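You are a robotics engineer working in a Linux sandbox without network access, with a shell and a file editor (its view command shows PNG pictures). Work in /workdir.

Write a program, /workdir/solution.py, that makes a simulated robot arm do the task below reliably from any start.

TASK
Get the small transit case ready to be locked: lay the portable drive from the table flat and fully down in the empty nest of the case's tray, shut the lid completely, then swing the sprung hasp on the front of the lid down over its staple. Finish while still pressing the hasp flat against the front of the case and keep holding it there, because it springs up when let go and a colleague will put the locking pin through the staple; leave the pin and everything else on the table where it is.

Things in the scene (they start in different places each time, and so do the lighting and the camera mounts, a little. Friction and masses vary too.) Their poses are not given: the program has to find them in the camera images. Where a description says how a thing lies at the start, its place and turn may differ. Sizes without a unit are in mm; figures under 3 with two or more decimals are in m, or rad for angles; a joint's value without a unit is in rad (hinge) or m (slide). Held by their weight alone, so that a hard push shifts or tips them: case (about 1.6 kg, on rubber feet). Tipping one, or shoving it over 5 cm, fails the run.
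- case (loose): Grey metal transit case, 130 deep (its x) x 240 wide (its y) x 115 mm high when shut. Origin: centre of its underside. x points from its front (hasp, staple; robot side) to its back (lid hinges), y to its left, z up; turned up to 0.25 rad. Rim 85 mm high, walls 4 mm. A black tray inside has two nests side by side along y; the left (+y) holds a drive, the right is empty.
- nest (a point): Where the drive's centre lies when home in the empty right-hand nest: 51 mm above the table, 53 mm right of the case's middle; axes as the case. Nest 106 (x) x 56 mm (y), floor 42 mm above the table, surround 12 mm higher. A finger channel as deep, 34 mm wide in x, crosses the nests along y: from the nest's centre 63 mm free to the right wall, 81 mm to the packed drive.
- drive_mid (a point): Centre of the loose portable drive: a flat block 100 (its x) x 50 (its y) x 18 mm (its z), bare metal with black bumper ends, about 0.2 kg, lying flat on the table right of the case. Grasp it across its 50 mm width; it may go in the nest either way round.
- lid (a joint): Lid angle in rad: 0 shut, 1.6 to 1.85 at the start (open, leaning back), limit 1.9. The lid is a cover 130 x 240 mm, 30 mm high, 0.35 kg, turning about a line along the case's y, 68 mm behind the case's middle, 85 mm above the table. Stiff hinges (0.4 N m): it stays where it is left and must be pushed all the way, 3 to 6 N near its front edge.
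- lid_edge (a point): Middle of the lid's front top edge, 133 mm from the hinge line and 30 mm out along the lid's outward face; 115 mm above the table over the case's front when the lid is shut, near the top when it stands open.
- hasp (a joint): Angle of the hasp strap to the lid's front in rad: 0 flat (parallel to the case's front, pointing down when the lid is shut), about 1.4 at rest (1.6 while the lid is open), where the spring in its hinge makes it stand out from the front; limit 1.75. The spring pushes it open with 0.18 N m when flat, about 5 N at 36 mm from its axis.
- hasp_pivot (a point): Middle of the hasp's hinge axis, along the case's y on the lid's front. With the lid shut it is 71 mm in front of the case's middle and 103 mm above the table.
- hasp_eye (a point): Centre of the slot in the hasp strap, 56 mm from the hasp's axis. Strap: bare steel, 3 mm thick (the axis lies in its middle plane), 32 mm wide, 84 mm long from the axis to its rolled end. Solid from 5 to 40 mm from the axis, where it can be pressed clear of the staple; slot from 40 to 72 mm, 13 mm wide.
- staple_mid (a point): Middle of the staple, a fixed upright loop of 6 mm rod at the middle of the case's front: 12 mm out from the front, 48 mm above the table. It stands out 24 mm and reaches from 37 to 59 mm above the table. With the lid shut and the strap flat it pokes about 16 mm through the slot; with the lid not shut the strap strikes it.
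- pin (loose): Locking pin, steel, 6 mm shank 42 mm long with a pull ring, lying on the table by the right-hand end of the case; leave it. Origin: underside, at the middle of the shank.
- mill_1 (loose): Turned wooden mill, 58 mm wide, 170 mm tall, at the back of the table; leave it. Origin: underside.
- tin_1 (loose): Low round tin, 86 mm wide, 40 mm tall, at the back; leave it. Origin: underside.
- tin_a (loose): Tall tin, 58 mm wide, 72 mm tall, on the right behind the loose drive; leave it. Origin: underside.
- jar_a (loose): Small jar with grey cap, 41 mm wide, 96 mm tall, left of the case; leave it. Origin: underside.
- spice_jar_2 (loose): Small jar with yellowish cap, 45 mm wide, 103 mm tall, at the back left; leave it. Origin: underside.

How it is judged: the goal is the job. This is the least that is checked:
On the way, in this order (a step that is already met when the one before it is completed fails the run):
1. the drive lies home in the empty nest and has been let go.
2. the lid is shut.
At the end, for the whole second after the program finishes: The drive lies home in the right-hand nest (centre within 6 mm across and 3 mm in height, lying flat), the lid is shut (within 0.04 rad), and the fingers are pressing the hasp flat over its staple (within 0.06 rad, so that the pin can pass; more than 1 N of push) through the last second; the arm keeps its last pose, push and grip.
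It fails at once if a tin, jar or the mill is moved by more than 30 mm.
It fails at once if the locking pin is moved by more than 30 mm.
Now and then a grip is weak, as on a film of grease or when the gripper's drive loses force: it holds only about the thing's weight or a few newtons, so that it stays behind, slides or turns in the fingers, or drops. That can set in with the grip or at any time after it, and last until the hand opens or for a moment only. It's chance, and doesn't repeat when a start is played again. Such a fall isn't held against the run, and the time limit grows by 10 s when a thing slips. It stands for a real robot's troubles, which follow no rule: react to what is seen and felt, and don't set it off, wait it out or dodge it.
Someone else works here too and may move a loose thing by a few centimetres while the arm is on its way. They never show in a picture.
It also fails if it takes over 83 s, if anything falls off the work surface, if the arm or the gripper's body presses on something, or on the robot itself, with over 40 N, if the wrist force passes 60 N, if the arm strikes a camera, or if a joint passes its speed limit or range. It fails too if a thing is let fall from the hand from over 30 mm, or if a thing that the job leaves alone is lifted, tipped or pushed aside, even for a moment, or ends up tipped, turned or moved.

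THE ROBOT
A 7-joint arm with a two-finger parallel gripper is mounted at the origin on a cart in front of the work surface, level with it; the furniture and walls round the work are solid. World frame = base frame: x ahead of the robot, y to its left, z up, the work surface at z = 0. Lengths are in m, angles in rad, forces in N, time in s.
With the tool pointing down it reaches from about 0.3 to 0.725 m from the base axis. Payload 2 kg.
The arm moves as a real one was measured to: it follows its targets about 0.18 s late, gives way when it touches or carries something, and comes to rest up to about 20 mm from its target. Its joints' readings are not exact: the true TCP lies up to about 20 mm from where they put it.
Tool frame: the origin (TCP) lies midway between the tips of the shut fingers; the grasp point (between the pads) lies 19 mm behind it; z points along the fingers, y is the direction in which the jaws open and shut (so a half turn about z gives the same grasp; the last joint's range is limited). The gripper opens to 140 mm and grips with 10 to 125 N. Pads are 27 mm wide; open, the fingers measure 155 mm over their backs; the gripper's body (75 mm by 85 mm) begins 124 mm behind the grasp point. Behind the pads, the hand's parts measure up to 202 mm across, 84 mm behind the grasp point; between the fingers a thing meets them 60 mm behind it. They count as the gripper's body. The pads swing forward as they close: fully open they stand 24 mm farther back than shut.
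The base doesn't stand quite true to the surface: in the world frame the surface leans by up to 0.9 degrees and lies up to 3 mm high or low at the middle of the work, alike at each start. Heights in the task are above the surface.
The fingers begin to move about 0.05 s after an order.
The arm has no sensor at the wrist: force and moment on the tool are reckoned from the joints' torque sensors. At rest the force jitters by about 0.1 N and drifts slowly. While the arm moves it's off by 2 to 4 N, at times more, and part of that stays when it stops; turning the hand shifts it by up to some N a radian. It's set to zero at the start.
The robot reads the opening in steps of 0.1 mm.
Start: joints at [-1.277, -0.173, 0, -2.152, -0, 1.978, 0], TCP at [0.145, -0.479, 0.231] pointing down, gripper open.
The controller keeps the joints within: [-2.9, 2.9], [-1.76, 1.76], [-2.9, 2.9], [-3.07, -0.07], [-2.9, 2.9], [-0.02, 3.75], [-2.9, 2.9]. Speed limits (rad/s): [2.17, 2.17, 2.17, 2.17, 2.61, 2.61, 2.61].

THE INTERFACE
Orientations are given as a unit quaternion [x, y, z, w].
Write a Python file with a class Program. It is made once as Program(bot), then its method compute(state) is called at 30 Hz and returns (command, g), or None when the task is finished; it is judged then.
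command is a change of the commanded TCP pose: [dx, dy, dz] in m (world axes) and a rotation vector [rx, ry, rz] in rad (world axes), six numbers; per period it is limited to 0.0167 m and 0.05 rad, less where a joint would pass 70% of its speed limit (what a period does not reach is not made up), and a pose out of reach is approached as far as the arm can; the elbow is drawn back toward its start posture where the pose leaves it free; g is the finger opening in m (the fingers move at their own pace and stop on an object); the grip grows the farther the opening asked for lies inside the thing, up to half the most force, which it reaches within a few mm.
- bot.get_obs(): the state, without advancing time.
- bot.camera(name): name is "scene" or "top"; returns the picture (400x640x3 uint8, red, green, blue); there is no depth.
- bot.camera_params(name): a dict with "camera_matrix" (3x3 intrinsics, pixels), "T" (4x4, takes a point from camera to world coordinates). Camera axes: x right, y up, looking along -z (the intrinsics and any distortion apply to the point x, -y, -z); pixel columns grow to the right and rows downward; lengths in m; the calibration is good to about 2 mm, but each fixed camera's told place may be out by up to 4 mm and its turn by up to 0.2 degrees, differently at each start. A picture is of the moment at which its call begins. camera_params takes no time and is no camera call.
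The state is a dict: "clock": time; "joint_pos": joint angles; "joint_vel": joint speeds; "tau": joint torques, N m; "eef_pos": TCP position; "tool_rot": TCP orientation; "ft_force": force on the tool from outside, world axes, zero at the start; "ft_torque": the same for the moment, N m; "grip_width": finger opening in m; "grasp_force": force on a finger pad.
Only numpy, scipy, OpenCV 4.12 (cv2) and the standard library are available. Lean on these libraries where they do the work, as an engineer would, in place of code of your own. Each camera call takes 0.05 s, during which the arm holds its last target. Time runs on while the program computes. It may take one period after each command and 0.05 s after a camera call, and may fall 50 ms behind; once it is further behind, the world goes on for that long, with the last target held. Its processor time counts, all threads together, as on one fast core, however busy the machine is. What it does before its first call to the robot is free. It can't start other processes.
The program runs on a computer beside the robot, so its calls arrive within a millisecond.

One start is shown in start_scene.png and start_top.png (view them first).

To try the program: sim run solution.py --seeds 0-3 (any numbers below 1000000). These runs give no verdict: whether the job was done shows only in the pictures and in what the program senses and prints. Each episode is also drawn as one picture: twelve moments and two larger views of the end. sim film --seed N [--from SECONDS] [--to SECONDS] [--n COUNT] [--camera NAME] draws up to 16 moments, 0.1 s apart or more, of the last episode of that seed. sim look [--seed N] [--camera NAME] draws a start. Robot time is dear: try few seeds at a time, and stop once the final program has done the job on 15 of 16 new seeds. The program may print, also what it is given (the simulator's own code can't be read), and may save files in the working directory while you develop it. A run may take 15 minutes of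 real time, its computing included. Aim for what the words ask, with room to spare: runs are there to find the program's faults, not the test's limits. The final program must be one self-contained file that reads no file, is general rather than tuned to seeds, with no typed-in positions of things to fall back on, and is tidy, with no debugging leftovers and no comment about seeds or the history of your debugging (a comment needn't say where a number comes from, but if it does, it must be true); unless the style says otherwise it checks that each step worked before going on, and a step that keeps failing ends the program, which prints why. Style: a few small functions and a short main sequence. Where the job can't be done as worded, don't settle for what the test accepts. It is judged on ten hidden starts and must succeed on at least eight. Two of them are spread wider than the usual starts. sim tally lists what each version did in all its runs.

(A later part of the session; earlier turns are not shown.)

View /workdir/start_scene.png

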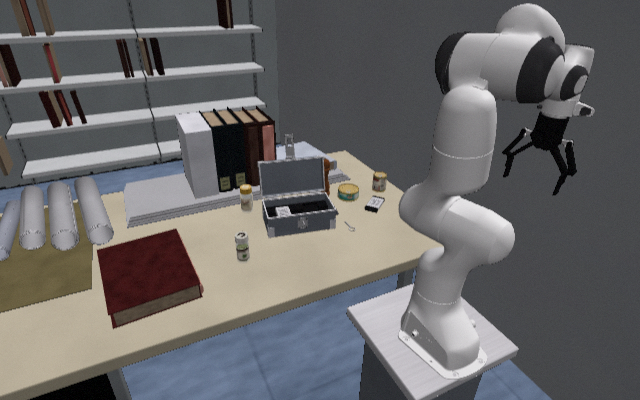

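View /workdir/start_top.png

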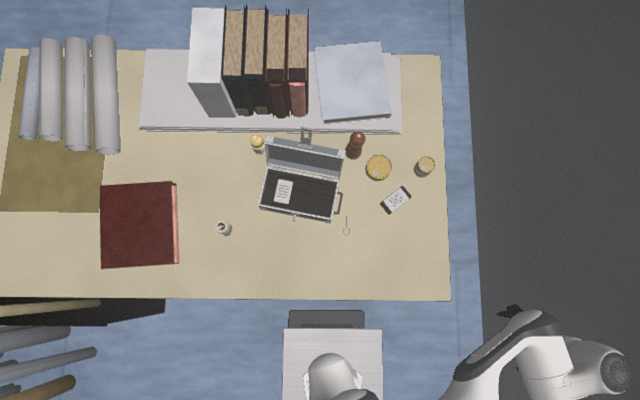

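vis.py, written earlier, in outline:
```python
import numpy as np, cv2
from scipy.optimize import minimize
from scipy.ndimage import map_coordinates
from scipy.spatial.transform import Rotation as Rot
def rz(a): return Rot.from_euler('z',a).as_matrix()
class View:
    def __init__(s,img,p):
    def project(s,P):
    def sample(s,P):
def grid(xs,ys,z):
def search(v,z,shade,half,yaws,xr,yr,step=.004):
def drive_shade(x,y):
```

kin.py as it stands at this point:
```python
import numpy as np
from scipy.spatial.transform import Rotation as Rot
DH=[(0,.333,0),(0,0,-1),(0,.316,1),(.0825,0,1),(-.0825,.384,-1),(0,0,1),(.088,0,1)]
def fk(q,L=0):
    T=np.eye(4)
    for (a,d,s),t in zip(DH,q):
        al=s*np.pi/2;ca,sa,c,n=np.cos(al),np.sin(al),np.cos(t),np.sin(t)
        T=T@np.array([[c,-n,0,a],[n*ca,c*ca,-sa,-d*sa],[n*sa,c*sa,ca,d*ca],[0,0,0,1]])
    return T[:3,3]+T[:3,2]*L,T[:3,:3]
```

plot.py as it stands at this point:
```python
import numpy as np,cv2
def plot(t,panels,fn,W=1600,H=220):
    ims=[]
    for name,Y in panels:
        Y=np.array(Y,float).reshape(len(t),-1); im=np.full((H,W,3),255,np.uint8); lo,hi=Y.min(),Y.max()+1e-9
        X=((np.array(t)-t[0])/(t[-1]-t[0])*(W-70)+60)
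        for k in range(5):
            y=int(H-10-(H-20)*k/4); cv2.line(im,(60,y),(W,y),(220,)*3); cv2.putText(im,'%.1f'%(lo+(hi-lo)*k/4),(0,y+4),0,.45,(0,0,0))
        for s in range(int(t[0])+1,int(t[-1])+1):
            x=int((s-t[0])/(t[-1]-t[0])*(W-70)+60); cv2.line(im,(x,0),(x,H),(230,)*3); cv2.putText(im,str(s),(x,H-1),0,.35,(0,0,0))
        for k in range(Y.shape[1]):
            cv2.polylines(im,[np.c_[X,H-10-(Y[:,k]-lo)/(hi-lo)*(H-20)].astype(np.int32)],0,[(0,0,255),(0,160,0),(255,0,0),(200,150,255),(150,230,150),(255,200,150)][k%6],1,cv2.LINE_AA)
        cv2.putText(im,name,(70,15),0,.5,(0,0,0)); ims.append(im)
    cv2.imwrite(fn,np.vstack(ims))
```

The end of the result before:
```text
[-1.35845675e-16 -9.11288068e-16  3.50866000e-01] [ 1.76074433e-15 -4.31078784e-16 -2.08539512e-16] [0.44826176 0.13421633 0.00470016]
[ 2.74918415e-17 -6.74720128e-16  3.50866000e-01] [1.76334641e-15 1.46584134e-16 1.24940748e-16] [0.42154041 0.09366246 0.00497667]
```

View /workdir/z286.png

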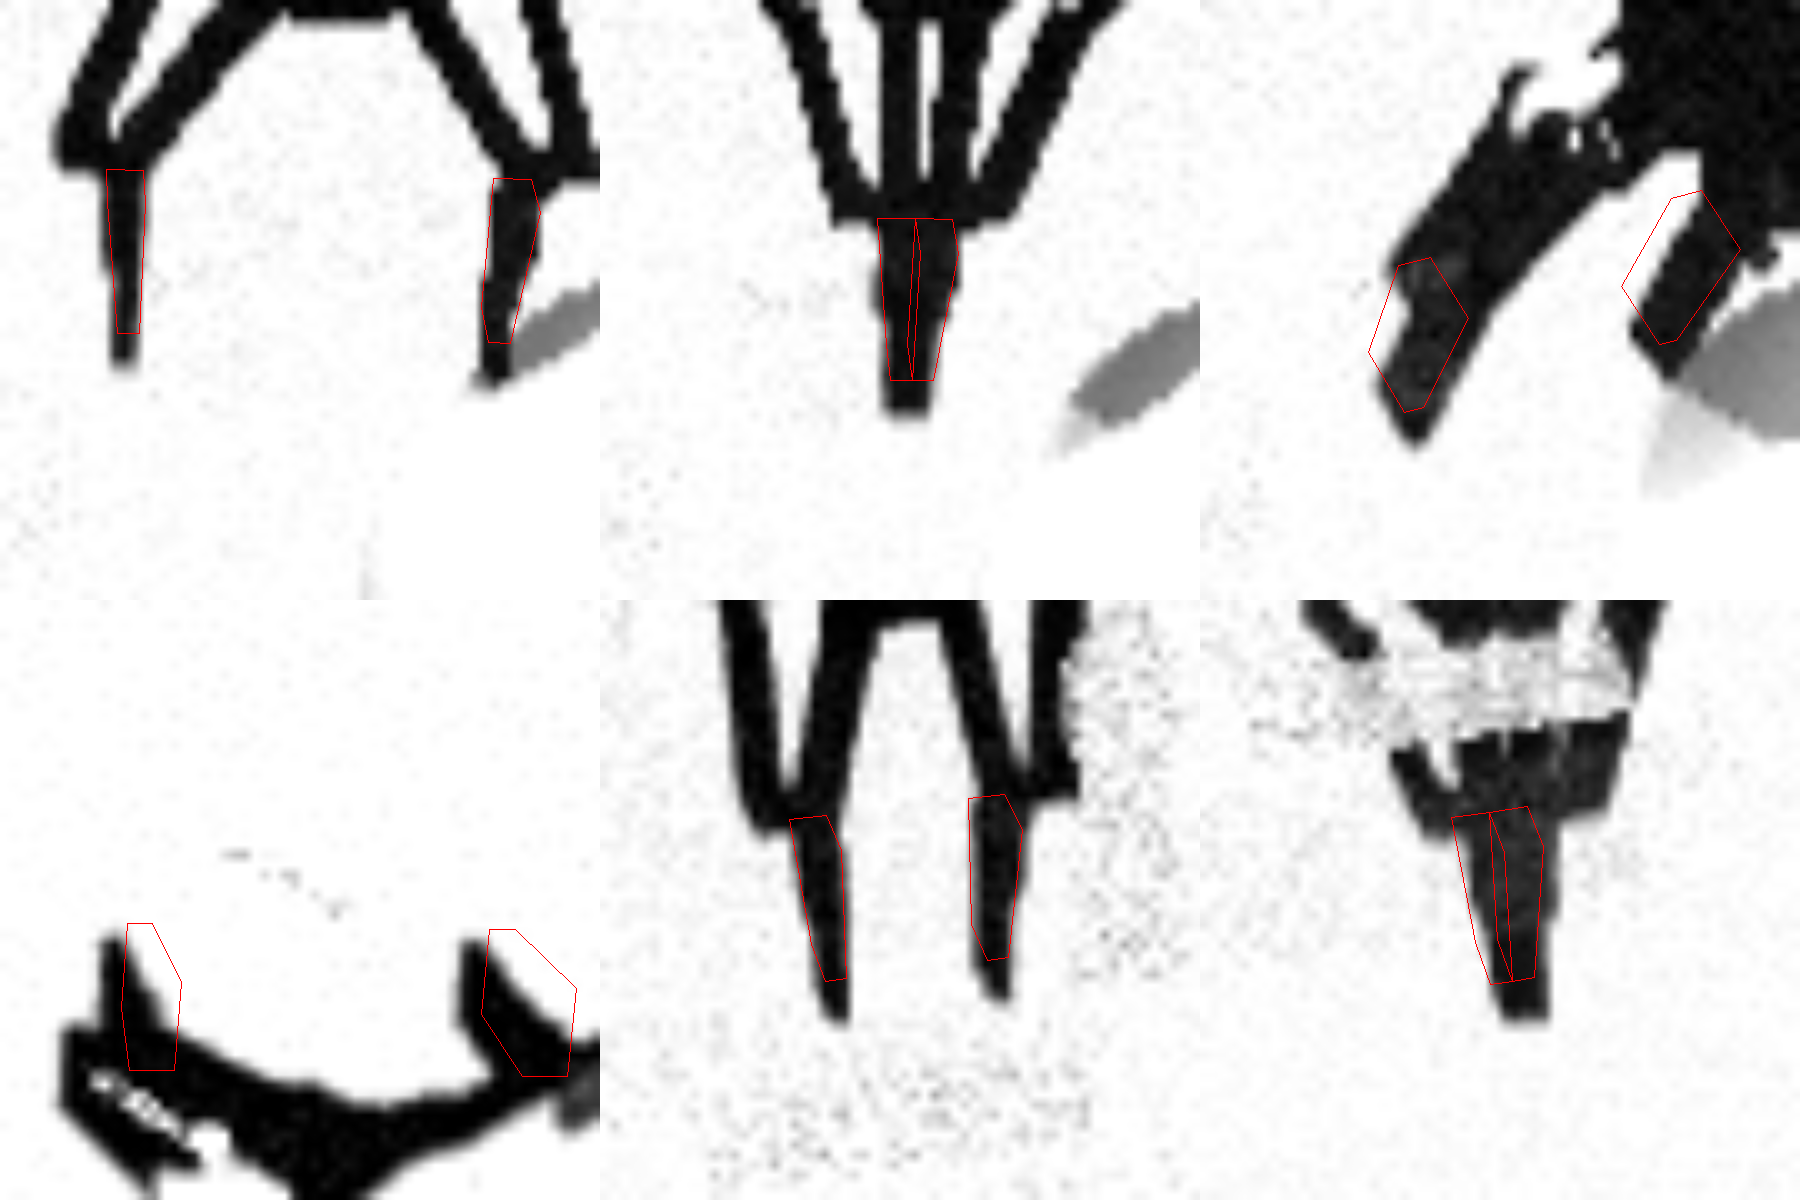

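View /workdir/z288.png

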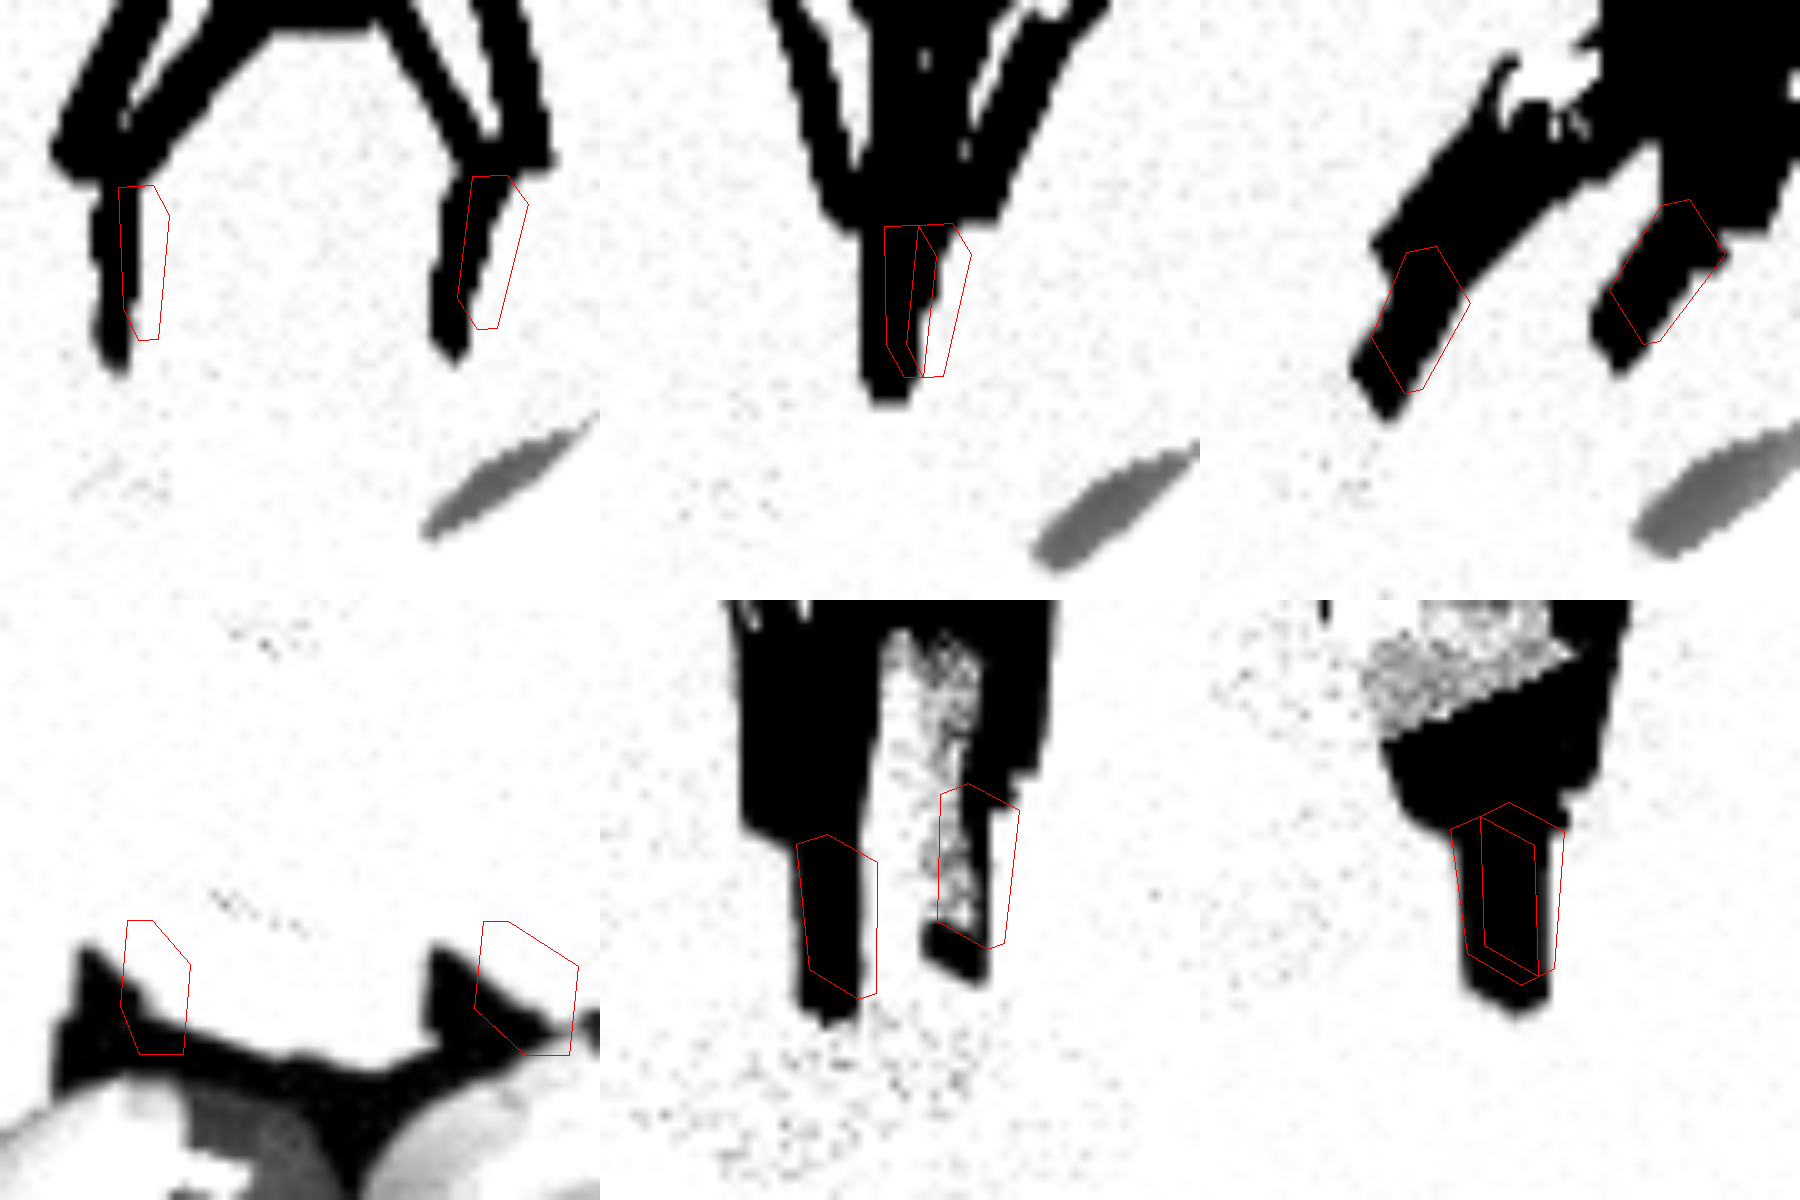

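```bash
cd /workdir; cat > t3.py <<'E'
import pickle,time
from vis import *; from kin import *
from scipy.optimize import least_squares
np.set_printoptions(precision=2,suppress=True,linewidth=150)
def finger(w,side,L):
    back=.1*(np.cos(.05)-np.sqrt(1-(w/.2-.05)**2))
    return np.array([[x,side*(w/2+k*(.0075+z*.1)),-back-z] for x in(-.0135,.0135) for z in(0,L) for k in(0,1)])
def match(v,bg,long,short,reach=10,S=5):
    u=v.project(short); lo=np.floor(u.min(0)).astype(int)-3; n=np.ceil(u.max(0)).astype(int)+4-lo
    def draw(P): return cv2.fillConvexPoly(np.zeros(n[::-1]*S,np.float32),cv2.convexHull(np.int32((v.project(P)-lo+.5)*S)),1)
    t=draw(long); m=cv2.dilate(draw(short),np.ones((4*S+1,)*2,np.uint8))
    a=np.clip((bg.img-v.img)/np.maximum(bg.img-25,30),0,1)
    roi=a[lo[1]-reach:lo[1]+n[1]+reach,lo[0]-reach:lo[0]+n[0]+reach]
    roi=cv2.resize(roi,None,fx=S,fy=S,interpolation=cv2.INTER_LINEAR)
    r=cv2.matchTemplate(roi,t,cv2.TM_SQDIFF,mask=m); e,_,loc,_=cv2.minMaxLoc(r)
    return np.array(loc)/S-reach,e/m.sum()
for f in('2860539','2883056'):
    log,pics=pickle.load(open(f'data/e1_{f}.pkl','rb'))
    for k,n in((1,'scene'),(2,'scene'),(3,'scene'),(4,'scene'),(4,'top'),(5,'scene'),(6,'scene'),(8,'scene'),(9,'scene')):
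        P=pics[k];o=P['obs'];v=View(*P[n]);bg=View(*pics[0][n]);R=Rot.from_quat(o['tool_rot']);w=o['grip_width'];t=time.time()
        F=lambda s,L:R.apply(np.vstack([finger(w,i,L) for i in s]))+o['eef_pos']
        r=[match(v,bg,F(s,.055),F(s,.025)) for s in ([[1],[-1]] if w>.01 else [[1,-1]])]
        d=np.linalg.norm((o['eef_pos']-v.T[:3,3])@v.T[:3,2])/v.K[0,0]*1e3
        print(k,n,o['eef_pos'],[(x*d,round(e,3)) for x,e in r],round(time.time()-t,3))
E
python3 t3.py
cat > t4.py <<'E'
import pickle,time
from vis import *
np.set_printoptions(precision=1,suppress=True,linewidth=150)
def rect(hx,hy,z,n=24,sides='xy'):
    t=np.linspace(-.85,.85,n);o=np.ones(n);P=[];N=[]
    for s in(1,-1):
        if 'x' in sides:P.append(np.c_[s*hx*o,t*hy,z*o]);N.append(np.c_[s*o,0*o,0*o])
        if 'y' in sides:P.append(np.c_[t*hx,s*hy*o,z*o]);N.append(np.c_[0*o,s*o,0*o])
    return np.vstack(P),np.vstack(N)
def fit(v,P,N,x0,d=.0025):
    A=np.stack([P+d*N,P-d*N])
    def f(x):
        I=v.sample(A@rz(x[2]*10).T+[x[0],x[1],0]);return -np.mean(I[0]-I[1])
    x=np.array(x0)*[1,1,.1]
    r=minimize(f,x,method='Nelder-Mead',options=dict(initial_simplex=np.vstack([x,x+.002*np.eye(3)]),xatol=5e-5,fatol=1))
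    return r.x*[1,1,10],-r.fun
def lidpt(a,l,h,y): return np.stack(np.broadcast_arrays(.068-l*np.cos(a)+h*np.sin(a),y,.085+l*np.sin(a)+h*np.cos(a)),-1)
for i in range(12):
    d=pickle.load(open(f'data/{i}.pkl','rb')); v=View(*d['top']);s=View(*d['scene']); t=time.time()
    c=search(v,.085,case_shade,(.08,.135),np.arange(-.4,.41,.05),(.3,.8),(-.25,.4))
    c1,q=fit(v,*rect(.061,.116,.085),c[1:])
    P,N=rect(.039,.025,.060); c2,q2=fit(v,P+[0,.053,0],-N,c1)
    P,N=rect(.061,.116,.085);best=max((fit(s,P,N,c1+[dx,dy,0],.003) for dx in(-.012,0,.012) for dy in(-.006,.006)),key=lambda r:r[1])
    e=search(v,.018,drive_shade,(.06,.06),np.arange(-1.57,1.57,.1),(.25,.8),(-.5,.05))
    P,N=rect(.04,.025,.018,sides='x');P2,N2=rect(.045,.025,.018,sides='y');P2[:,0]=np.sign(P2[:,0])*.045+P2[:,0]*.05
    e1,q3=fit(v,np.vstack([P,P2]),np.vstack([-N,N2]),e[1:])
    out=[]
    for w,cc in((v,c1),(s,best[0])):
        an=np.arange(1.4,1.95,.01)[:,None];y=np.linspace(-.11,.11,40)[None]
        W=lambda l:w.sample(lidpt(an,l,0,y)@rz(cc[2]).T+[*cc[:2],0])
        sc=(W(.131)-W(.124)).mean(1);out+=[round(an[sc.argmax(),0],2),round(sc.max())]
    print(i,c1*1e3,round(q),'label',(c2-c1)*1e3,round(q2),'scene',(best[0]-c1)*1e3,round(best[1]),'drive',(e1-e[1:])*1e3,round(q3),'lid',*out,round(time.time()-t,2))
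E
python3 t4.py
```

```text
1 scene [ 0.45 -0.16  0.15] [(array([-2.11, 14.75]), np.float32(0.09)), (array([-1.41, 10.54]), np.float32(0.048))] 0.01
2 scene [ 0.45 -0.17  0.04] [(array([ -5.85, -36.53]), np.float32(0.287)), (array([ 0.  , 10.96]), np.float32(0.054))] 0.005
3 scene [ 0.46 -0.17  0.15] [(array([-2.13, 11.33]), np.float32(0.048))] 0.002
4 scene [ 0.45 -0.17  0.15] [(array([ 1.41, 13.42]), np.float32(0.08)), (array([ 2.12, 12.01]), np.float32(0.051))] 0.005
4 top [ 0.45 -0.17  0.15] [(array([-7.77,  5.38]), np.float32(0.063)), (array([-7.18,  5.38]), np.float32(0.115))] 0.005
5 scene [ 0.36 -0.    0.15] [(array([ 1.9, 11.4]), np.float32(0.047)), (array([ 3.8, 11.4]), np.float32(0.05))] 0.005
6 scene [0.57 0.1  0.13] [(array([ 0.7 , 13.32]), np.float32(0.056)), (array([ 1.4 , 13.32]), np.float32(0.043))] 0.005
8 scene [0.46 0.14 0.03] [(array([ 4.7, 12.1]), np.float32(0.056))] 0.002
9 scene [0.45 0.13 0.  ] [(array([ 4.06, 10.82]), np.float32(0.054))] 0.002
1 scene [ 0.54 -0.25  0.15] [(array([-12.03,   9.77]), np.float32(0.054)), (array([-10.53,  10.53]), np.float32(0.056))] 0.005
2 scene [ 0.54 -0.25  0.04] [(array([-9.34,  1.56]), np.float32(0.1)), (array([-10.12,  10.89]), np.float32(0.053))] 0.005
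3 scene [ 0.55 -0.26  0.15] [(array([-11.33,   8.31]), np.float32(0.052))] 0.002
4 scene [ 0.54 -0.25  0.14] [(array([-9.81, 10.57]), np.float32(0.035)), (array([-8.3 , 11.32]), np.float32(0.043))] 0.005
4 top [ 0.54 -0.25  0.14] [(array([-16.95,   8.48]), np.float32(0.101)), (array([-16.95,   7.87]), np.float32(0.098))] 0.005
5 scene [0.37 0.   0.15] [(array([-5.05, 10.11]), np.float32(0.042)), (array([-3.79, 10.11]), np.float32(0.045))] 0.005
6 scene [0.54 0.05 0.13] [(array([-6.25, 12.49]), np.float32(0.149)), (array([-4.86, 11.11]), np.float32(0.057))] 0.005
8 scene [0.43 0.1  0.03] [(array([-2.  , 10.01]), np.float32(0.049))] 0.003
9 scene [0.42 0.09 0.  ] [(array([-2.02, 10.09]), np.float32(0.054))] 0.002
0 [ 587.6  146.4 -244.4] 94 label [ 0.3 -0.4  0.5] 121 scene [-8.6 -1.3  7.9] 63 drive [ 1.   1.7 -2.2] 96 lid 1.76 73 1.76 61 0.04
1 [556.4 100.7 219. ] 80 label [-0.1  0.2  1.7] 103 scene [ 1.7 -1.7 -8. ] 44 drive [-0.7 -0.1 25.9] 88 lid 1.76 70 1.79 58 0.04
2 [ 574.5  154.3 -206.7] 85 label [-0.   0.1  0.1] 105 scene [-8.4  5.4 13. ] 54 drive [  2.1  -3.2 -30.8] 92 lid 1.69 67 1.69 57 0.04
3 [578.9 111.3  42.9] 87 label [ 0.2 -0.3 -0.8] 108 scene [7.4 3.9 5.7] 70 drive [ -0.2  -2.5 -21.8] 98 lid 1.81 70 1.86 61 0.04
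4 [ 494.   202.9 -214.8] 72 label [ 0.  -1.   6.9] 112 scene [ 0.9 -2.4  9.3] 80 drive [  0.    1.9 -23.5] 92 lid 1.83 67 1.88 65 0.04
5 [ 532.1   64.3 -112.1] 78 label [-0.  -0.3 -1.9] 106 scene [ 5.5  1.5 15.1] 83 drive [-0.8  2.1 53.4] 86 lid 1.63 61 1.67 100 0.05
6 [517.3 167.6 -60.8] 67 label [ 0.  -0.5  0.3] 85 scene [9.9 3.8 0.4] 73 drive [ -1.3  -2.7 -43.6] 70 lid 1.79 61 1.88 63 0.04
7 [ 585.5   75.1 -133.2] 79 label [ 0.4 -0.4  1. ] 103 scene [ 0.4 -0.6 -3. ] 67 drive [ -0.   -1.1 -38.8] 87 lid 1.82 75 1.85 59 0.05
8 [554.9  89.7 145.6] 101 label [0.5 0.3 4. ] 123 scene [ 7.4 -2.7  5.8] 76 drive [ 0.9  2.2 20.2] 99 lid 1.65 84 1.69 103 0.05
9 [549.1 138.5 141. ] 78 label [-0.   0.  -4.6] 94 scene [-5.3  3.7  6.4] 66 drive [  1.9  -0.4 -59.3] 81 lid 1.63 60 1.66 89 0.04
10 [ 501.7   63.8 -175.5] 86 label [ 0.2 -0.3 -3.7] 115 scene [ 3.7 -1.7  3.8] 66 drive [  1.9   0.1 -19.4] 94 lid 1.72 65 1.75 63 0.05
11 [ 507.   140.3 -236. ] 83 label [-0.2 -0.1 -1.3] 104 scene [ 1.9  2.5 10.9] 49 drive [ -1.3  -2.1 -30.7] 89 lid 1.86 78 1.84 39 0.05
```

```bash
cd /workdir; cat > solution.py <<'E'
"""Lay the drive in the case's empty nest, shut the lid and hold the hasp flat.

The top camera finds the case, the drive and the fingers. The last millimetres are found by
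touch. Lengths are in m. Steps are generators that yield one command per control period.
"""
from collections import deque

import cv2
import numpy as np
from scipy.ndimage import map_coordinates
from scipy.optimize import minimize
from scipy.spatial.transform import Rotation

DT = 1 / 30
X, Y, Z = np.eye(3)

# The case, in its own frame.
FRONT, INSIDE_X, INSIDE_Y, RIM = -0.065, 0.061, 0.116, 0.085
NEST_Y, NEST_FLOOR, SURROUND = -0.053, 0.042, 0.054
HINGE_X, LID_LENGTH, LID_HEIGHT = 0.068, 0.133, 0.030
HASP_PIVOT, STRAP_HALF = np.array([-0.071, 0, 0.103]), 0.0015
# The drive and the fingers.
DRIVE_X, DRIVE_Y, DRIVE_HEIGHT, BRIGHT_X = 0.050, 0.025, 0.018, 0.040
PAD_HALF, PAD_THICK = 0.0135, 0.0075
GRIP_HEIGHT = 0.005  # of the fingertips above the held drive's underside
SQUEEZE = 0.040      # opening asked for to hold the drive


class Setback(Exception):
    """A step did not work."""


def require(condition, complaint):
    if not condition:
        raise Setback(complaint)


def turn(yaw):
    return Rotation.from_euler("z", yaw)


def world(pose, points):
    """World coordinates of points given in the frame pose = (x, y, yaw)."""
    return np.asarray(points) @ turn(pose[2]).as_matrix().T + [pose[0], pose[1], 0]


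def relative(pose, frame):
    """A drive's pose in another frame; either way round counts the same."""
    x, y, _ = turn(-frame[2]).apply([*(pose - frame)[:2], 0])
    return np.array([x, y, (pose[2] - frame[2] + np.pi / 2) % np.pi - np.pi / 2])


def pointing(yaw, tilt=0.0):
    """Tool pointing down, its tips swung forward by tilt, its jaws square to the heading yaw."""
    return Rotation.from_euler("ZYX", [yaw, -tilt, np.pi])


def setback_of_pads(opening):
    """How far the fingertips stand behind the TCP: they swing on 100 mm links."""
    return 0.1 * (np.cos(0.05) - np.sqrt(1 - (opening / 0.2 - 0.05) ** 2))


def on_lid(angle, along, out, y):
    """Case-frame point `along` the lid from its hinge and `out` from its lower edge."""
    c, s = np.cos(angle), np.sin(angle)
    return np.stack(np.broadcast_arrays(HINGE_X - along * c + out * s, y, RIM + along * s + out * c), -1)


# ---------------------------------------------------------------- seeing

class View:
    """One picture. The blue channel best tells bare metal from the yellowish table."""

    def __init__(self, bot, name="top"):
        self.image = bot.camera(name)[..., 2].astype(np.float32)
        params = bot.camera_params(name)
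        self.K, self.T = params["camera_matrix"], params["T"]

    def project(self, points):
        q = ((points - self.T[:3, 3]) @ self.T[:3, :3] * [1, -1, -1]) @ self.K.T
        return q[..., :2] / q[..., 2:]

    def sample(self, points):
        u = self.project(points)
        return map_coordinates(self.image, [u[..., 1], u[..., 0]], order=1, mode="nearest")

    def ray(self, pixel):
        """Line of sight through a pixel, scaled to rise by one."""
        d = self.T[:3, :3] @ (np.linalg.solve(self.K, [*pixel, 1]) * [1, -1, -1])
        return d / d[2]


def grid(xs, ys, z):
    return np.stack(np.broadcast_arrays(xs[:, None], ys[None], z), -1)


def search(view, pattern, half, z, frame, xs, ys, yaws, step=0.004):
    """Best match of pattern(x, y) in a plan view at height z. Returns (pose, correlation)."""
    n = np.int32(np.array(half) / step)
    area = grid(np.arange(xs[0] - half[0], xs[1] + half[0], step),
                np.arange(ys[0] - half[1], ys[1] + half[1], step), z)
    area = world(frame, area)
    plan = view.sample(area)
    patch = step * grid(np.arange(-n[0], n[0] + 1), np.arange(-n[1], n[1] + 1), 0)
    found = []
    for yaw in yaws:
        q = world((0, 0, -yaw), patch)
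        template = pattern(q[..., 0], q[..., 1]).astype(np.float32)
        _, score, _, (j, i) = cv2.minMaxLoc(cv2.matchTemplate(plan, template, cv2.TM_CCOEFF_NORMED))
        found.append((np.array([*area[i + n[0], j + n[1], :2], frame[2] + yaw]), score))
    return max(found, key=lambda f: f[1])


def outline(hx, hy, z, y=0.0, x=0.0):
    """Pairs of points just inside and just outside a level rectangle: shape (2, n, 3)."""
    t, one = np.linspace(-0.8, 0.8, 20), np.ones(20)
    return np.array([np.vstack([np.c_[x + a, y + b, z * one] for s in (1, -1)
                                for a, b in ((s * (hx + d) * one, t * hy), (t * hx, s * (hy + d) * one))])
                     for d in (-0.0025, 0.0025)])


def refine(view, pairs, pose):
    """The nearby pose at which each pair's first point is brightest against its second."""
    def cost(p):
        bright, dark = view.sample(world(p, pairs))
        return np.mean(dark - bright)
    simplex = np.vstack([pose, pose + np.diag([0.002, 0.002, 0.02])])
    return minimize(cost, pose, method="Nelder-Mead", options=dict(initial_simplex=simplex, xatol=1e-4, fatol=1)).x


def find_case(view):
    """Pose of the open case, from its black inside and the packed drive."""
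    def pattern(x, y):
        return (abs(x) > INSIDE_X) | (abs(y) > INSIDE_Y) | (abs(x) < BRIGHT_X) & (abs(y + NEST_Y) < DRIVE_Y)
    pose, score = search(view, pattern, (0.08, 0.135), RIM, (0, 0, 0), (0.35, 0.75), (-0.2, 0.35),
                         np.arange(-0.5, 0.51, 0.05))
    require(score > 0.55, "the open case is not to be seen")
    packed = outline(BRIGHT_X, DRIVE_Y, NEST_FLOOR + DRIVE_HEIGHT, -NEST_Y)
    return refine(view, np.hstack([outline(INSIDE_X, INSIDE_Y, RIM)[::-1], packed]), pose)


def find_drive(view, case):
    """Pose of the loose drive and whether it is in the case."""
    def on_black(x, y):
        return (abs(x) < BRIGHT_X) & (abs(y) < DRIVE_Y)

    def on_table(x, y):
        return np.where((abs(x) < DRIVE_X) & (abs(y) < DRIVE_Y), 1.2 * (abs(x) < BRIGHT_X), 1)
    yaws, top = np.arange(-np.pi / 2, np.pi / 2, 0.1), NEST_FLOOR + DRIVE_HEIGHT
    pose, score = search(view, on_black, (0.048, 0.036), top, case, (-0.03, 0.03), (-0.09, 0.005), yaws)
    if score > 0.55:
        return refine(view, outline(BRIGHT_X, DRIVE_Y, top), pose), True
    pose, score = search(view, on_table, (0.06, 0.06), DRIVE_HEIGHT, (0, 0, 0), (0.26, 0.72), (-0.42, 0.25), yaws)
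    require(score > 0.6, "the drive is not to be seen")
    bumper = (DRIVE_X - BRIGHT_X) / 2
    ends = [outline(bumper, DRIVE_Y, DRIVE_HEIGHT, x=s * (BRIGHT_X + bumper))[::-1] for s in (1, -1)]
    return refine(view, np.hstack(ends), pose), False


def find_lid_angle(view, case):
    """Angle of the open lid, from the bright trim along its front edge."""
    angles, ys = np.arange(0.9, 1.95, 0.01), np.linspace(-0.11, 0.11, 40)
    trim, inside = (view.sample(world(case, on_lid(angles[:, None], along, 0, ys))) for along in (0.131, 0.124))
    return angles[np.mean(trim - inside, axis=1).argmax()]


def find_finger(view, empty, arm, side, reach=12, zoom=5):
    """How far one black finger is seen from where the arm believes it is, in the level plane."""
    def corners(length):
        return arm.pos + arm.rot.apply([[x, side * (arm.opening / 2 + back * (PAD_THICK + 0.1 * z)),
                                         -setback_of_pads(arm.opening) - z]
                                        for x in (-PAD_HALF, PAD_HALF) for z in (0, length) for back in (0, 1)])
    tip = view.project(corners(0.025))
    low, high = np.int32(tip.min(0)) - 3, np.int32(tip.max(0)) + 5

    def silhouette(length):
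        hull = cv2.convexHull(np.int32((view.project(corners(length)) - low + 0.5) * zoom))
        return cv2.fillConvexPoly(np.zeros((high - low)[::-1] * zoom, np.float32), hull, 1)
    cover = np.clip((empty.image - view.image) / np.maximum(empty.image - 25, 30), 0, 1)
    cover = cv2.resize(cover[low[1] - reach:high[1] + reach, low[0] - reach:high[0] + reach], None, fx=zoom, fy=zoom)
    mask = cv2.dilate(silhouette(0.025), np.ones((4 * zoom + 1,) * 2))
    misfit, _, place, _ = cv2.minMaxLoc(cv2.matchTemplate(cover, silhouette(0.055), cv2.TM_SQDIFF, mask=mask))
    require(misfit < 0.2 * mask.sum(), "the fingers are not to be seen")
    pixel = tip.mean(0)
    return (view.ray(pixel + np.array(place) / zoom - reach) - view.ray(pixel)) * (arm.pos[2] - view.T[2, 3])


# ---------------------------------------------------------------- moving

class Arm:
    """Leads the TCP along a reference in the camera's frame, making up for sag and stiction."""

    def __init__(self, state):
        self.state = state
        self.bias = np.zeros(3)  # true less read position; it turns with the arm about the base
        self.yaw_bias = 0.0
        self.ref, self.ref_rot = self.pos, self.rot
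        self.trail = deque([(self.ref, self.ref_rot)] * 6, maxlen=6)  # as long as the arm's lag
        self.grip = self.opening
        self.holding = False

    @property
    def bearing(self):
        return turn(np.arctan2(self.state["eef_pos"][1], self.state["eef_pos"][0]))

    @property
    def pos(self):
        return self.state["eef_pos"] + self.bearing.apply(self.bias)

    @property
    def rot(self):
        return turn(self.yaw_bias) * Rotation.from_quat(self.state["tool_rot"])

    @property
    def opening(self):
        return self.state["grip_width"]

    def correct(self, shift, yaw=0.0):
        """Learn that the tool is really shifted and turned from where it was believed to be."""
        self.bias += self.bearing.inv().apply(shift)
        self.yaw_bias += yaw
        self.ref, self.ref_rot = self.ref + shift, turn(yaw) * self.ref_rot
        self.trail.extend([(self.ref, self.ref_rot)] * self.trail.maxlen)

    def step(self, ref, rot=None, pushing=np.zeros(3)):
        """One period. Errors along `pushing` are left alone, so that the arm gives way there."""
        if self.holding and self.opening < 2 * DRIVE_Y - 0.004:
            self.holding = False
            raise Setback("the drive slipped out of the fingers")
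        rot = self.ref_rot if rot is None else rot
        due, due_rot = self.trail[0]
        error = due - self.pos
        error -= pushing * (pushing @ error)
        twist = (due_rot * self.rot.inv()).as_rotvec()
        shift = ref - self.ref + 0.05 * np.clip(error, -0.015, 0.015) + 0.0002 * np.tanh(error / 0.001)
        spin = (rot * self.ref_rot.inv()).as_rotvec() + 0.05 * twist + 0.0005 * np.tanh(twist / 0.004)
        self.ref, self.ref_rot = ref, rot
        self.trail.append((ref, rot))
        yield np.r_[shift, spin], self.grip

    def wait(self, seconds, pushing=np.zeros(3)):
        for _ in range(round(seconds / DT)):
            yield from self.step(self.ref, pushing=pushing)

    def follow(self, path, seconds, gently=False):
        """Run smoothly through path(0..1) -> (position, rotation)."""
        force = self.state["ft_force"]
        for u in np.linspace(0, 1, int(seconds / DT) + 2)[1:]:
            yield from self.step(*path(u * u * (3 - 2 * u)))
            require(not gently or np.linalg.norm(self.state["ft_force"] - force) < 15, "the hand met an obstacle")

    def move(self, goal, rot=None, speed=0.28, gently=False):
        start, start_rot = self.ref, self.ref_rot
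        rot = start_rot if rot is None else rot
        spin = (rot * start_rot.inv()).as_rotvec()
        wrist_way = goal - start - 0.45 * (rot.apply(Z) - start_rot.apply(Z))
        way = max(np.linalg.norm(goal - start), np.linalg.norm(wrist_way))
        seconds = max(way / speed, np.linalg.norm(spin) / 0.9, 2 * np.sqrt(way))
        yield from self.follow(lambda u: (start + u * (goal - start), Rotation.from_rotvec(u * spin) * start_rot),
                               seconds, gently)

    def settle(self, within=0.001, seconds=1.5):
        for period in range(round(seconds / DT)):
            yield from self.step(self.ref)
            twist = (self.ref_rot * self.rot.inv()).as_rotvec()
            if period > 6 and abs(self.ref - self.pos).max() < within and abs(twist[2]) < 6 * within:
                return

    def push(self, direction, reach, speed=0.018, firmness=3.0):
        """Creep on until the arm stalls against something. Returns where, or None."""
        start, places, forces = self.pos @ direction, [], []
        for _ in range(int((reach + 0.02) / speed / DT)):
            yield from self.step(self.ref + speed * DT * direction, pushing=direction)
            places.append(self.pos @ direction)
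            forces.append(-self.state["ft_force"] @ direction)
            if len(places) > 8:
                rise = forces[-1] - np.median(forces[-30:-6])
                stalled = places[-1] - places[-4] < 0.6 * speed * DT
                if stalled and rise > firmness or forces[-1] - forces[0] > firmness + 10:
                    return self.pos
            if places[-1] - start > reach:
                break
        return None

    def touch(self, direction, reach, what, **how):
        """Feel for a surface and ease off. Returns where the TCP was stopped."""
        place = yield from self.push(direction, reach, **how)
        yield from self.step(self.ref + direction * max((self.pos - self.ref) @ direction, -0.016), pushing=direction)
        self.correct(np.zeros(3))
        require(place is not None, f"{what} was not felt where it should be")
        return place

    def set_grip(self, opening):
        self.grip, self.holding = opening, False
        widths = []
        while len(widths) < 6 or abs(widths[-1] - widths[-4]) > 0.0003 and len(widths) < 60:
            yield from self.step(self.ref)
            widths.append(self.opening)


# ---------------------------------------------------------------- the job

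def look_from(arm, bot, lookout):
    """Rise clear, stand aside with the fingers shown to the top camera, and take a picture."""
    if arm.pos[2] < lookout[2] - 0.01:
        yield from arm.move(np.array([*arm.ref[:2], lookout[2]]))
    arm.grip = 0.1
    yield from arm.move(lookout, pointing(0, 0.55))
    yield from arm.wait(0.4)
    return View(bot)


def sight_fingers(arm, view, empty):
    """Correct the arm's idea of its place by where the camera sees the fingers."""
    right, left = (find_finger(view, empty, arm, side) for side in (1, -1))
    arm.correct((left + right) / 2, (right - left)[0] / (arm.opening + PAD_THICK))


def pick_drive(arm, view, drive, in_case):
    """Straddle the drive, feel for what it lies on, and grip it across its middle."""
    opening, floor = (0.072, SURROUND) if in_case else (0.09, 0.0)
    behind = setback_of_pads(opening)
    drive = relative(drive, np.zeros(3))
    sight = view.ray(view.project(arm.pos))
    arm.grip = opening
    yield from arm.move(world(drive, [0, 0, 0.12]), pointing(drive[2]))
    yield from arm.move(world(drive, [0, 0, floor + 0.028 - behind]), gently=True)
    place = yield from arm.touch(-Z, 0.05, "the surface beside the drive", speed=0.025)
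    height = place[2] + behind
    if in_case:
        floor = min(NEST_FLOOR, SURROUND, key=lambda z: abs(z - height))
    require(abs(height - floor) < 0.024, "the fingers came down on something")
    arm.correct((floor - height) * sight)
    tips = SURROUND + 0.003 if in_case else GRIP_HEIGHT
    yield from arm.move(world(drive, [0, 0, tips - setback_of_pads(2 * DRIVE_Y)]))
    yield from arm.settle()
    yield from arm.set_grip(SQUEEZE)
    require(abs(arm.opening - 2 * DRIVE_Y) < 0.004, "the drive is not between the fingers")
    arm.holding = True
    yield from arm.move(world(drive, [0, 0, 0.115 if in_case else 0.055]))


def feel_for_nest(arm, case):
    """Touch the case's front with the drive, then the tray, then the right wall with a finger.

    Returns the height of the TCP at which the drive rests on the tray's surround.
    """
    ahead, left = turn(case[2]).apply([X, Y])
    entry, stand_off = NEST_Y - 0.011, FRONT - DRIVE_X - 0.022
    _, y, _ = relative(np.array([*arm.ref[:2], 0]), case)
    yield from arm.move(world(case, [stand_off - 0.015, y, arm.ref[2]]), pointing(case[2]), gently=True)
    yield from arm.move(world(case, [stand_off - 0.01, entry, arm.ref[2]]), gently=True)
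    yield from arm.move(world(case, [stand_off, entry, 0.055]), gently=True)
    place = yield from arm.touch(ahead, 0.036, "the case's front")
    error = (world(case, [FRONT - DRIVE_X, entry, 0]) - place) @ ahead
    require(abs(error) < 0.014, "the drive is off-centre in the hand, or the case has moved")
    arm.correct(error * ahead)

    yield from arm.move(world(case, [FRONT - DRIVE_X - 0.012, entry, RIM + 0.022]))
    yield from arm.move(world(case, [0, entry, RIM + 0.022]), gently=True)
    yield from arm.settle(0.003)
    yield from arm.move(world(case, [0, entry, SURROUND + 0.02]), speed=0.06, gently=True)
    tray = (yield from arm.touch(-Z, 0.03, "the tray"))[2]
    require(abs(tray - SURROUND - GRIP_HEIGHT) < 0.016, "the drive came down on something above the tray")

    yield from arm.move(world(case, [0, entry - 0.005, tray + 0.01]))
    place = yield from arm.touch(-left, 0.028, "the case's right wall")
    error = (world(case, [0, -INSIDE_Y + arm.opening / 2 + PAD_THICK, 0]) - place) @ left
    require(abs(error) < 0.014, "the case has moved")
    arm.correct(error * left)
    return tray


def seat_drive(arm, case, tray):
    """Lower the drive into the nest, trying round about if it catches, and let go."""
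    for dx, dy in 0.0035 * np.array([(0, 0), (1, 0), (-1, 0), (0, 1), (0, -1)]):
        yield from arm.move(world(case, [dx, NEST_Y + dy, tray + 0.006]))
        yield from arm.settle()
        place = yield from arm.touch(-Z, 0.026, "the nest's floor")
        if tray - place[2] > GRIP_HEIGHT - 0.0015:
            yield from arm.set_grip(0.068)
            return
        yield from arm.move(arm.ref + 0.006 * Z)
    raise Setback("the drive does not go into the nest")


def put_down(arm, case):
    """Lay the held drive on the table in front of the case, to start afresh."""
    x, y, _ = relative(np.array([*arm.ref[:2], 0]), case)
    clear = FRONT - DRIVE_X - 0.05
    if x > FRONT - DRIVE_X + 0.03 and abs(y) < INSIDE_Y:
        yield from arm.move(world(case, [x, y, RIM + 0.04]))
    yield from arm.move(world(case, [clear, y, arm.ref[2]]))
    yield from arm.move(world(case, [clear, y, 0.035]), gently=True)
    yield from arm.touch(-Z, 0.05, "the table", speed=0.025)
    yield from arm.set_grip(0.08)


def stow_drive(arm, bot, empty, lookout):
    """Get the drive home, and see that it is. Returns the last picture."""
    for tries_left in (4, 3, 2, 1, 0):
        view = yield from look_from(arm, bot, lookout)
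        case = find_case(view)
        drive, in_case = find_drive(view, case)
        if in_case and np.all(abs(relative(drive, case) - [0, NEST_Y, 0]) < [0.0045, 0.0045, 0.08]):
            return view
        require(tries_left, "the drive could not be put in its nest")
        try:
            sight_fingers(arm, view, empty)
            yield from pick_drive(arm, view, drive, in_case)
            if not in_case:
                case = find_case(View(bot))
            tray = yield from feel_for_nest(arm, case)
            yield from seat_drive(arm, case, tray)
        except Setback as trouble:
            print(f"Trying again: {trouble}.")
            if arm.holding:
                try:
                    yield from put_down(arm, case)
                except Setback as trouble:
                    print(f"While putting the drive down: {trouble}.")
                    yield from arm.set_grip(0.068)


def tool_for_corner(case, corner, tilt, side):
    """Tool pose that puts the fingertips' far (side 1) or near (-1) corner on a case-frame point."""
    return world(case, corner - side * PAD_HALF * np.array([np.cos(tilt), 0, np.sin(tilt)])), pointing(case[2], tilt)


def shut_lid(arm, case, angle):
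    """Hook the shut fingers behind the lid, beside the hasp, draw it over and press it down."""
    tilt, y, overlap = 0.35, 0.088, 0.026

    def hook(a):
        slope = min(a, np.pi / 2 - tilt)
        corner = on_lid(a, LID_LENGTH, LID_HEIGHT, y) + overlap * np.array([np.cos(slope), 0, -np.sin(slope)])
        return tool_for_corner(case, corner, tilt, -1)
    arm.grip = 0.0
    start = angle + 0.13
    behind, rot = hook(start)
    yield from arm.move(world(case, [-0.03, y, 0.26]), rot)
    yield from arm.move(np.array([*behind[:2], 0.26]) - turn(case[2]).apply(0.012 * X), gently=True)
    yield from arm.move(behind, speed=0.08, gently=True)
    yield from arm.follow(lambda u: hook(start + u * (0.14 - start)), 3.5, gently=True)
    place = yield from arm.touch(-Z, 0.035, "the shut lid", firmness=6.0)
    error = hook(0)[0][2] - place[2]
    require(abs(error) < 0.009, "the lid does not go right down")
    arm.correct(error * Z)


def press_hasp(arm, case):
    """Feel for the case's front, then sweep the strap down with the fingertips and lean on it."""
    tilt, ahead = 0.3, turn(case[2]).apply(X)

    def at(*corner):
        return tool_for_corner(case, np.array(corner), tilt, 1)

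    def on_strap(a):
        along, out = np.array([[-np.sin(a), 0, -np.cos(a)], [-np.cos(a), 0, np.sin(a)]])
        return at(*HASP_PIVOT + (0.031 - 0.002 * a) * along + STRAP_HALF * out)
    arm.grip = 0.008
    yield from arm.move(arm.ref + 0.025 * Z)
    yield from arm.move(*at(FRONT - 0.02, 0.075, 0.14))
    yield from arm.move(*at(FRONT - 0.016, 0.075, 0.068), gently=True)
    place = yield from arm.touch(ahead, 0.032, "the case's front")
    arm.correct(((at(FRONT, 0.075, 0)[0] - place) @ ahead) * ahead)

    yield from arm.move(*at(FRONT - 0.03, 0.075, 0.135))
    yield from arm.move(*at(FRONT - 0.033, 0, 0.135))
    yield from arm.move(*on_strap(1.9))
    yield from arm.settle(0.002)
    free = arm.state["ft_force"]
    yield from arm.follow(lambda u: on_strap(1.9 - 1.6 * u), 2.5, gently=True)
    place = yield from arm.push(ahead, 0.02, speed=0.008, firmness=2.0)
    require(place is not None and abs((on_strap(0)[0] - place) @ ahead) < 0.003, "the hasp does not lie flat")
    for _ in range(15):
        yield np.zeros(6), arm.grip
    require((free - arm.state["ft_force"]) @ ahead > 4, "the hasp is not being pressed")


def job(arm, bot):
    empty = View(bot)
    drive, _ = find_drive(empty, find_case(empty))
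    lookout = np.array([0.45, drive[1] - 0.13, 0.13])
    view = yield from stow_drive(arm, bot, empty, lookout)
    case = find_case(view)
    yield from shut_lid(arm, case, find_lid_angle(view, case))
    yield from press_hasp(arm, case)


class Program:
    def __init__(self, bot):
        self.arm = Arm(bot.get_obs())
        self.steps = job(self.arm, bot)

    def compute(self, state):
        self.arm.state = state
        try:
            return next(self.steps, None)
        except Setback as trouble:
            print(f"Stopped: {trouble}.")
            return None
E
cat > devtail.py <<'E'

# ---- development instrumentation
import pickle, functools, inspect
np.set_printoptions(precision=1,suppress=True,linewidth=160)
_L=[];_P=[];_A=[None];_tag=['']
def _t(): return '%5.1f'%_A[0].state['clock']
def _wrapf(n):
    f=globals()[n]
    def g(*a,**k):
        r=f(*a,**k); print(_t(),n,(r[0]*1e3,r[1]) if isinstance(r,tuple) else r*1e3 if r is not None else r); return r
    globals()[n]=g
for n in('find_case','find_drive','find_lid_angle'):_wrapf(n)
def _wrapg(n):
    f=globals()[n]
    def g(*a,**k):
        _tag[0]=n; r=yield from f(*a,**k); _snap(n); print(_t(),'done',n); return r
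    globals()[n]=g
def _snap(n):
    if SNAP:_P.append((n,_B[0].get_obs(),{c:(_B[0].camera(c),_B[0].camera_params(c)) for c in('top','scene')}))
for n in('look_from','pick_drive','feel_for_nest','seat_drive','put_down','shut_lid','press_hasp'):_wrapg(n)
_c=Arm.correct
def _corr(s,sh,yaw=0.):
    if np.any(sh):print(_t(),'  correct',sh*1e3,round(yaw*1e3,1))
    _c(s,sh,yaw)
Arm.correct=_corr
_p=Arm.push
def _push(s,d,*a,**k):
    f=s.state['ft_force'];r=yield from _p(s,d,*a,**k); e=s.pos-s.ref
    print(_t(),'  push',d,None if r is None else r*1e3,'off',(e-d*(e@d))*1e3,'rot',(s.rot*s.ref_rot.inv()).as_rotvec()*1e3,'dF',s.state['ft_force']-f,'w',s.opening);return r
Arm.push=_push
_B=[None];_Prog=Program
class Program(_Prog):
    def __init__(s,bot):
        super().__init__(bot);_A[0]=s.arm;_B[0]=bot;s.key=int(bot.camera_params('top')['T'][0,3]*1e7);_snap('start')
    def compute(s,st):
        r=super().compute(st);a=s.arm
        _L.append(dict(st,pos=a.pos,ref=a.ref,rerr=(a.rot*a.ref_rot.inv()).as_rotvec(),tag=_tag[0],cmd=None if r is None else r[0]))
        if r is None:
            _snap('end');pickle.dump((_L,_P),open(f'data/run_{s.key}.pkl','wb'));print('key',s.key,'q4min',min(l['joint_pos'][3] for l in _L),'q4max',max(l['joint_pos'][3] for l in _L))
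        return r
SNAP=True
E
cat > pl.py <<'E'
import sys,pickle,numpy as np
from plot import plot
log,pics=pickle.load(open(f'data/run_{sys.argv[1]}.pkl','rb'))
a,b=(float(x) for x in sys.argv[2:4])
L=[l for l in log if a<=l['clock']<=b];A=lambda k:np.array([l[k] for l in L])
ref=A('ref');d=np.vstack([ref[:1]]*5+[ref[:-5]])
plot(A('clock'),[('pos',np.c_[A('pos')-ref[-1],ref-ref[-1]]*1e3),('err',np.clip((A('pos')-d)*1e3,-15,15)),('rot',np.clip(A('rerr')*1e3,-40,40)),('F',A('ft_force')),('grip',np.c_[A('grip_width')*1e3,A('grasp_force')])],'p.png',W=1800,H=250)
E
cat > tv.py <<'E'
import pickle,numpy as np,solution as S
class B:
    def __init__(s,d):s.d=d
    def camera(s,n):return s.d[n][0]
    def camera_params(s,n):return s.d[n][1]
if __name__=='__main__':
  np.set_printoptions(precision=1,suppress=True)
  f=S.search
  def g(*a,**k):
    r=f(*a,**k);print(round(r[1],2),end=' ');return r
  S.search=g
  for i in range(12):
    v=S.View(B(pickle.load(open(f'data/{i}.pkl','rb'))));c=S.find_case(v);d=S.find_drive(v,c);print(c*1e3,d[0]*1e3,d[1],S.find_lid_angle(v,c))
  for u in [(240,112),(290,114),(200,114),(270,130)]:
    v=S.View(B(pickle.load(open(f'data/0.pkl','rb'))));print(u,(v.T[:3,3]+v.ray(u)*(0.02-v.T[2,3]))*1e3)
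E
python3 tv.py
```

```text
0.84 0.28 0.85 [ 587.9  146.2 -246.8] [ 458.8 -166.1 -562.6] False 1.7600000000000007
0.86 0.25 0.85 [556.6 100.9 223.9] [ 540.8 -251.8 -337.3] False 1.7600000000000007
0.86 0.24 0.89 [ 574.6  154.3 -205.2] [ 507.8 -215.3  402.9] False 1.6900000000000008
0.8 0.31 0.85 [579.2 111.2  39.5] [ 353.7 -249.7 -686.8] False 1.810000000000001
0.86 0.31 0.86 [ 493.9  202.5 -213.7] [ 541.8 -178.1  507. ] False 1.830000000000001
0.82 0.25 0.85 [ 532.3   64.  -113.3] [ 540.4 -197.7  -13.9] False 1.6300000000000008
0.83 0.26 0.82 [517.3 167.4 -61.8] [  544.2  -250.1 -1113.3] False 1.790000000000001
0.8 0.29 0.86 [ 585.8   74.8 -135.9] [ 505.8 -249.2  599.9] False 1.8200000000000007
0.82 0.27 0.81 [554.9  90.  141.1] [ 518.3 -261.5 -240.8] False 1.6500000000000008
0.81 0.36 0.87 [549.2 138.5 137.2] [ 579.6 -236.1  265.3] False 1.6300000000000008
0.84 0.22 0.83 [ 502.    63.7 -178.2] [ 499.3 -223.3 -100.5] False 1.7200000000000006
0.86 0.2 0.84 [ 507.3  140.1 -233.7] [  388.1  -177.9 -1002.7] False 1.8600000000000008
(240, 112) [866.3 347.6  20. ]
(290, 114) [860.5 175.9  20. ]
(200, 114) [857.9 484.2  20. ]
(270, 130) [802.3 243.1  20. ]
```

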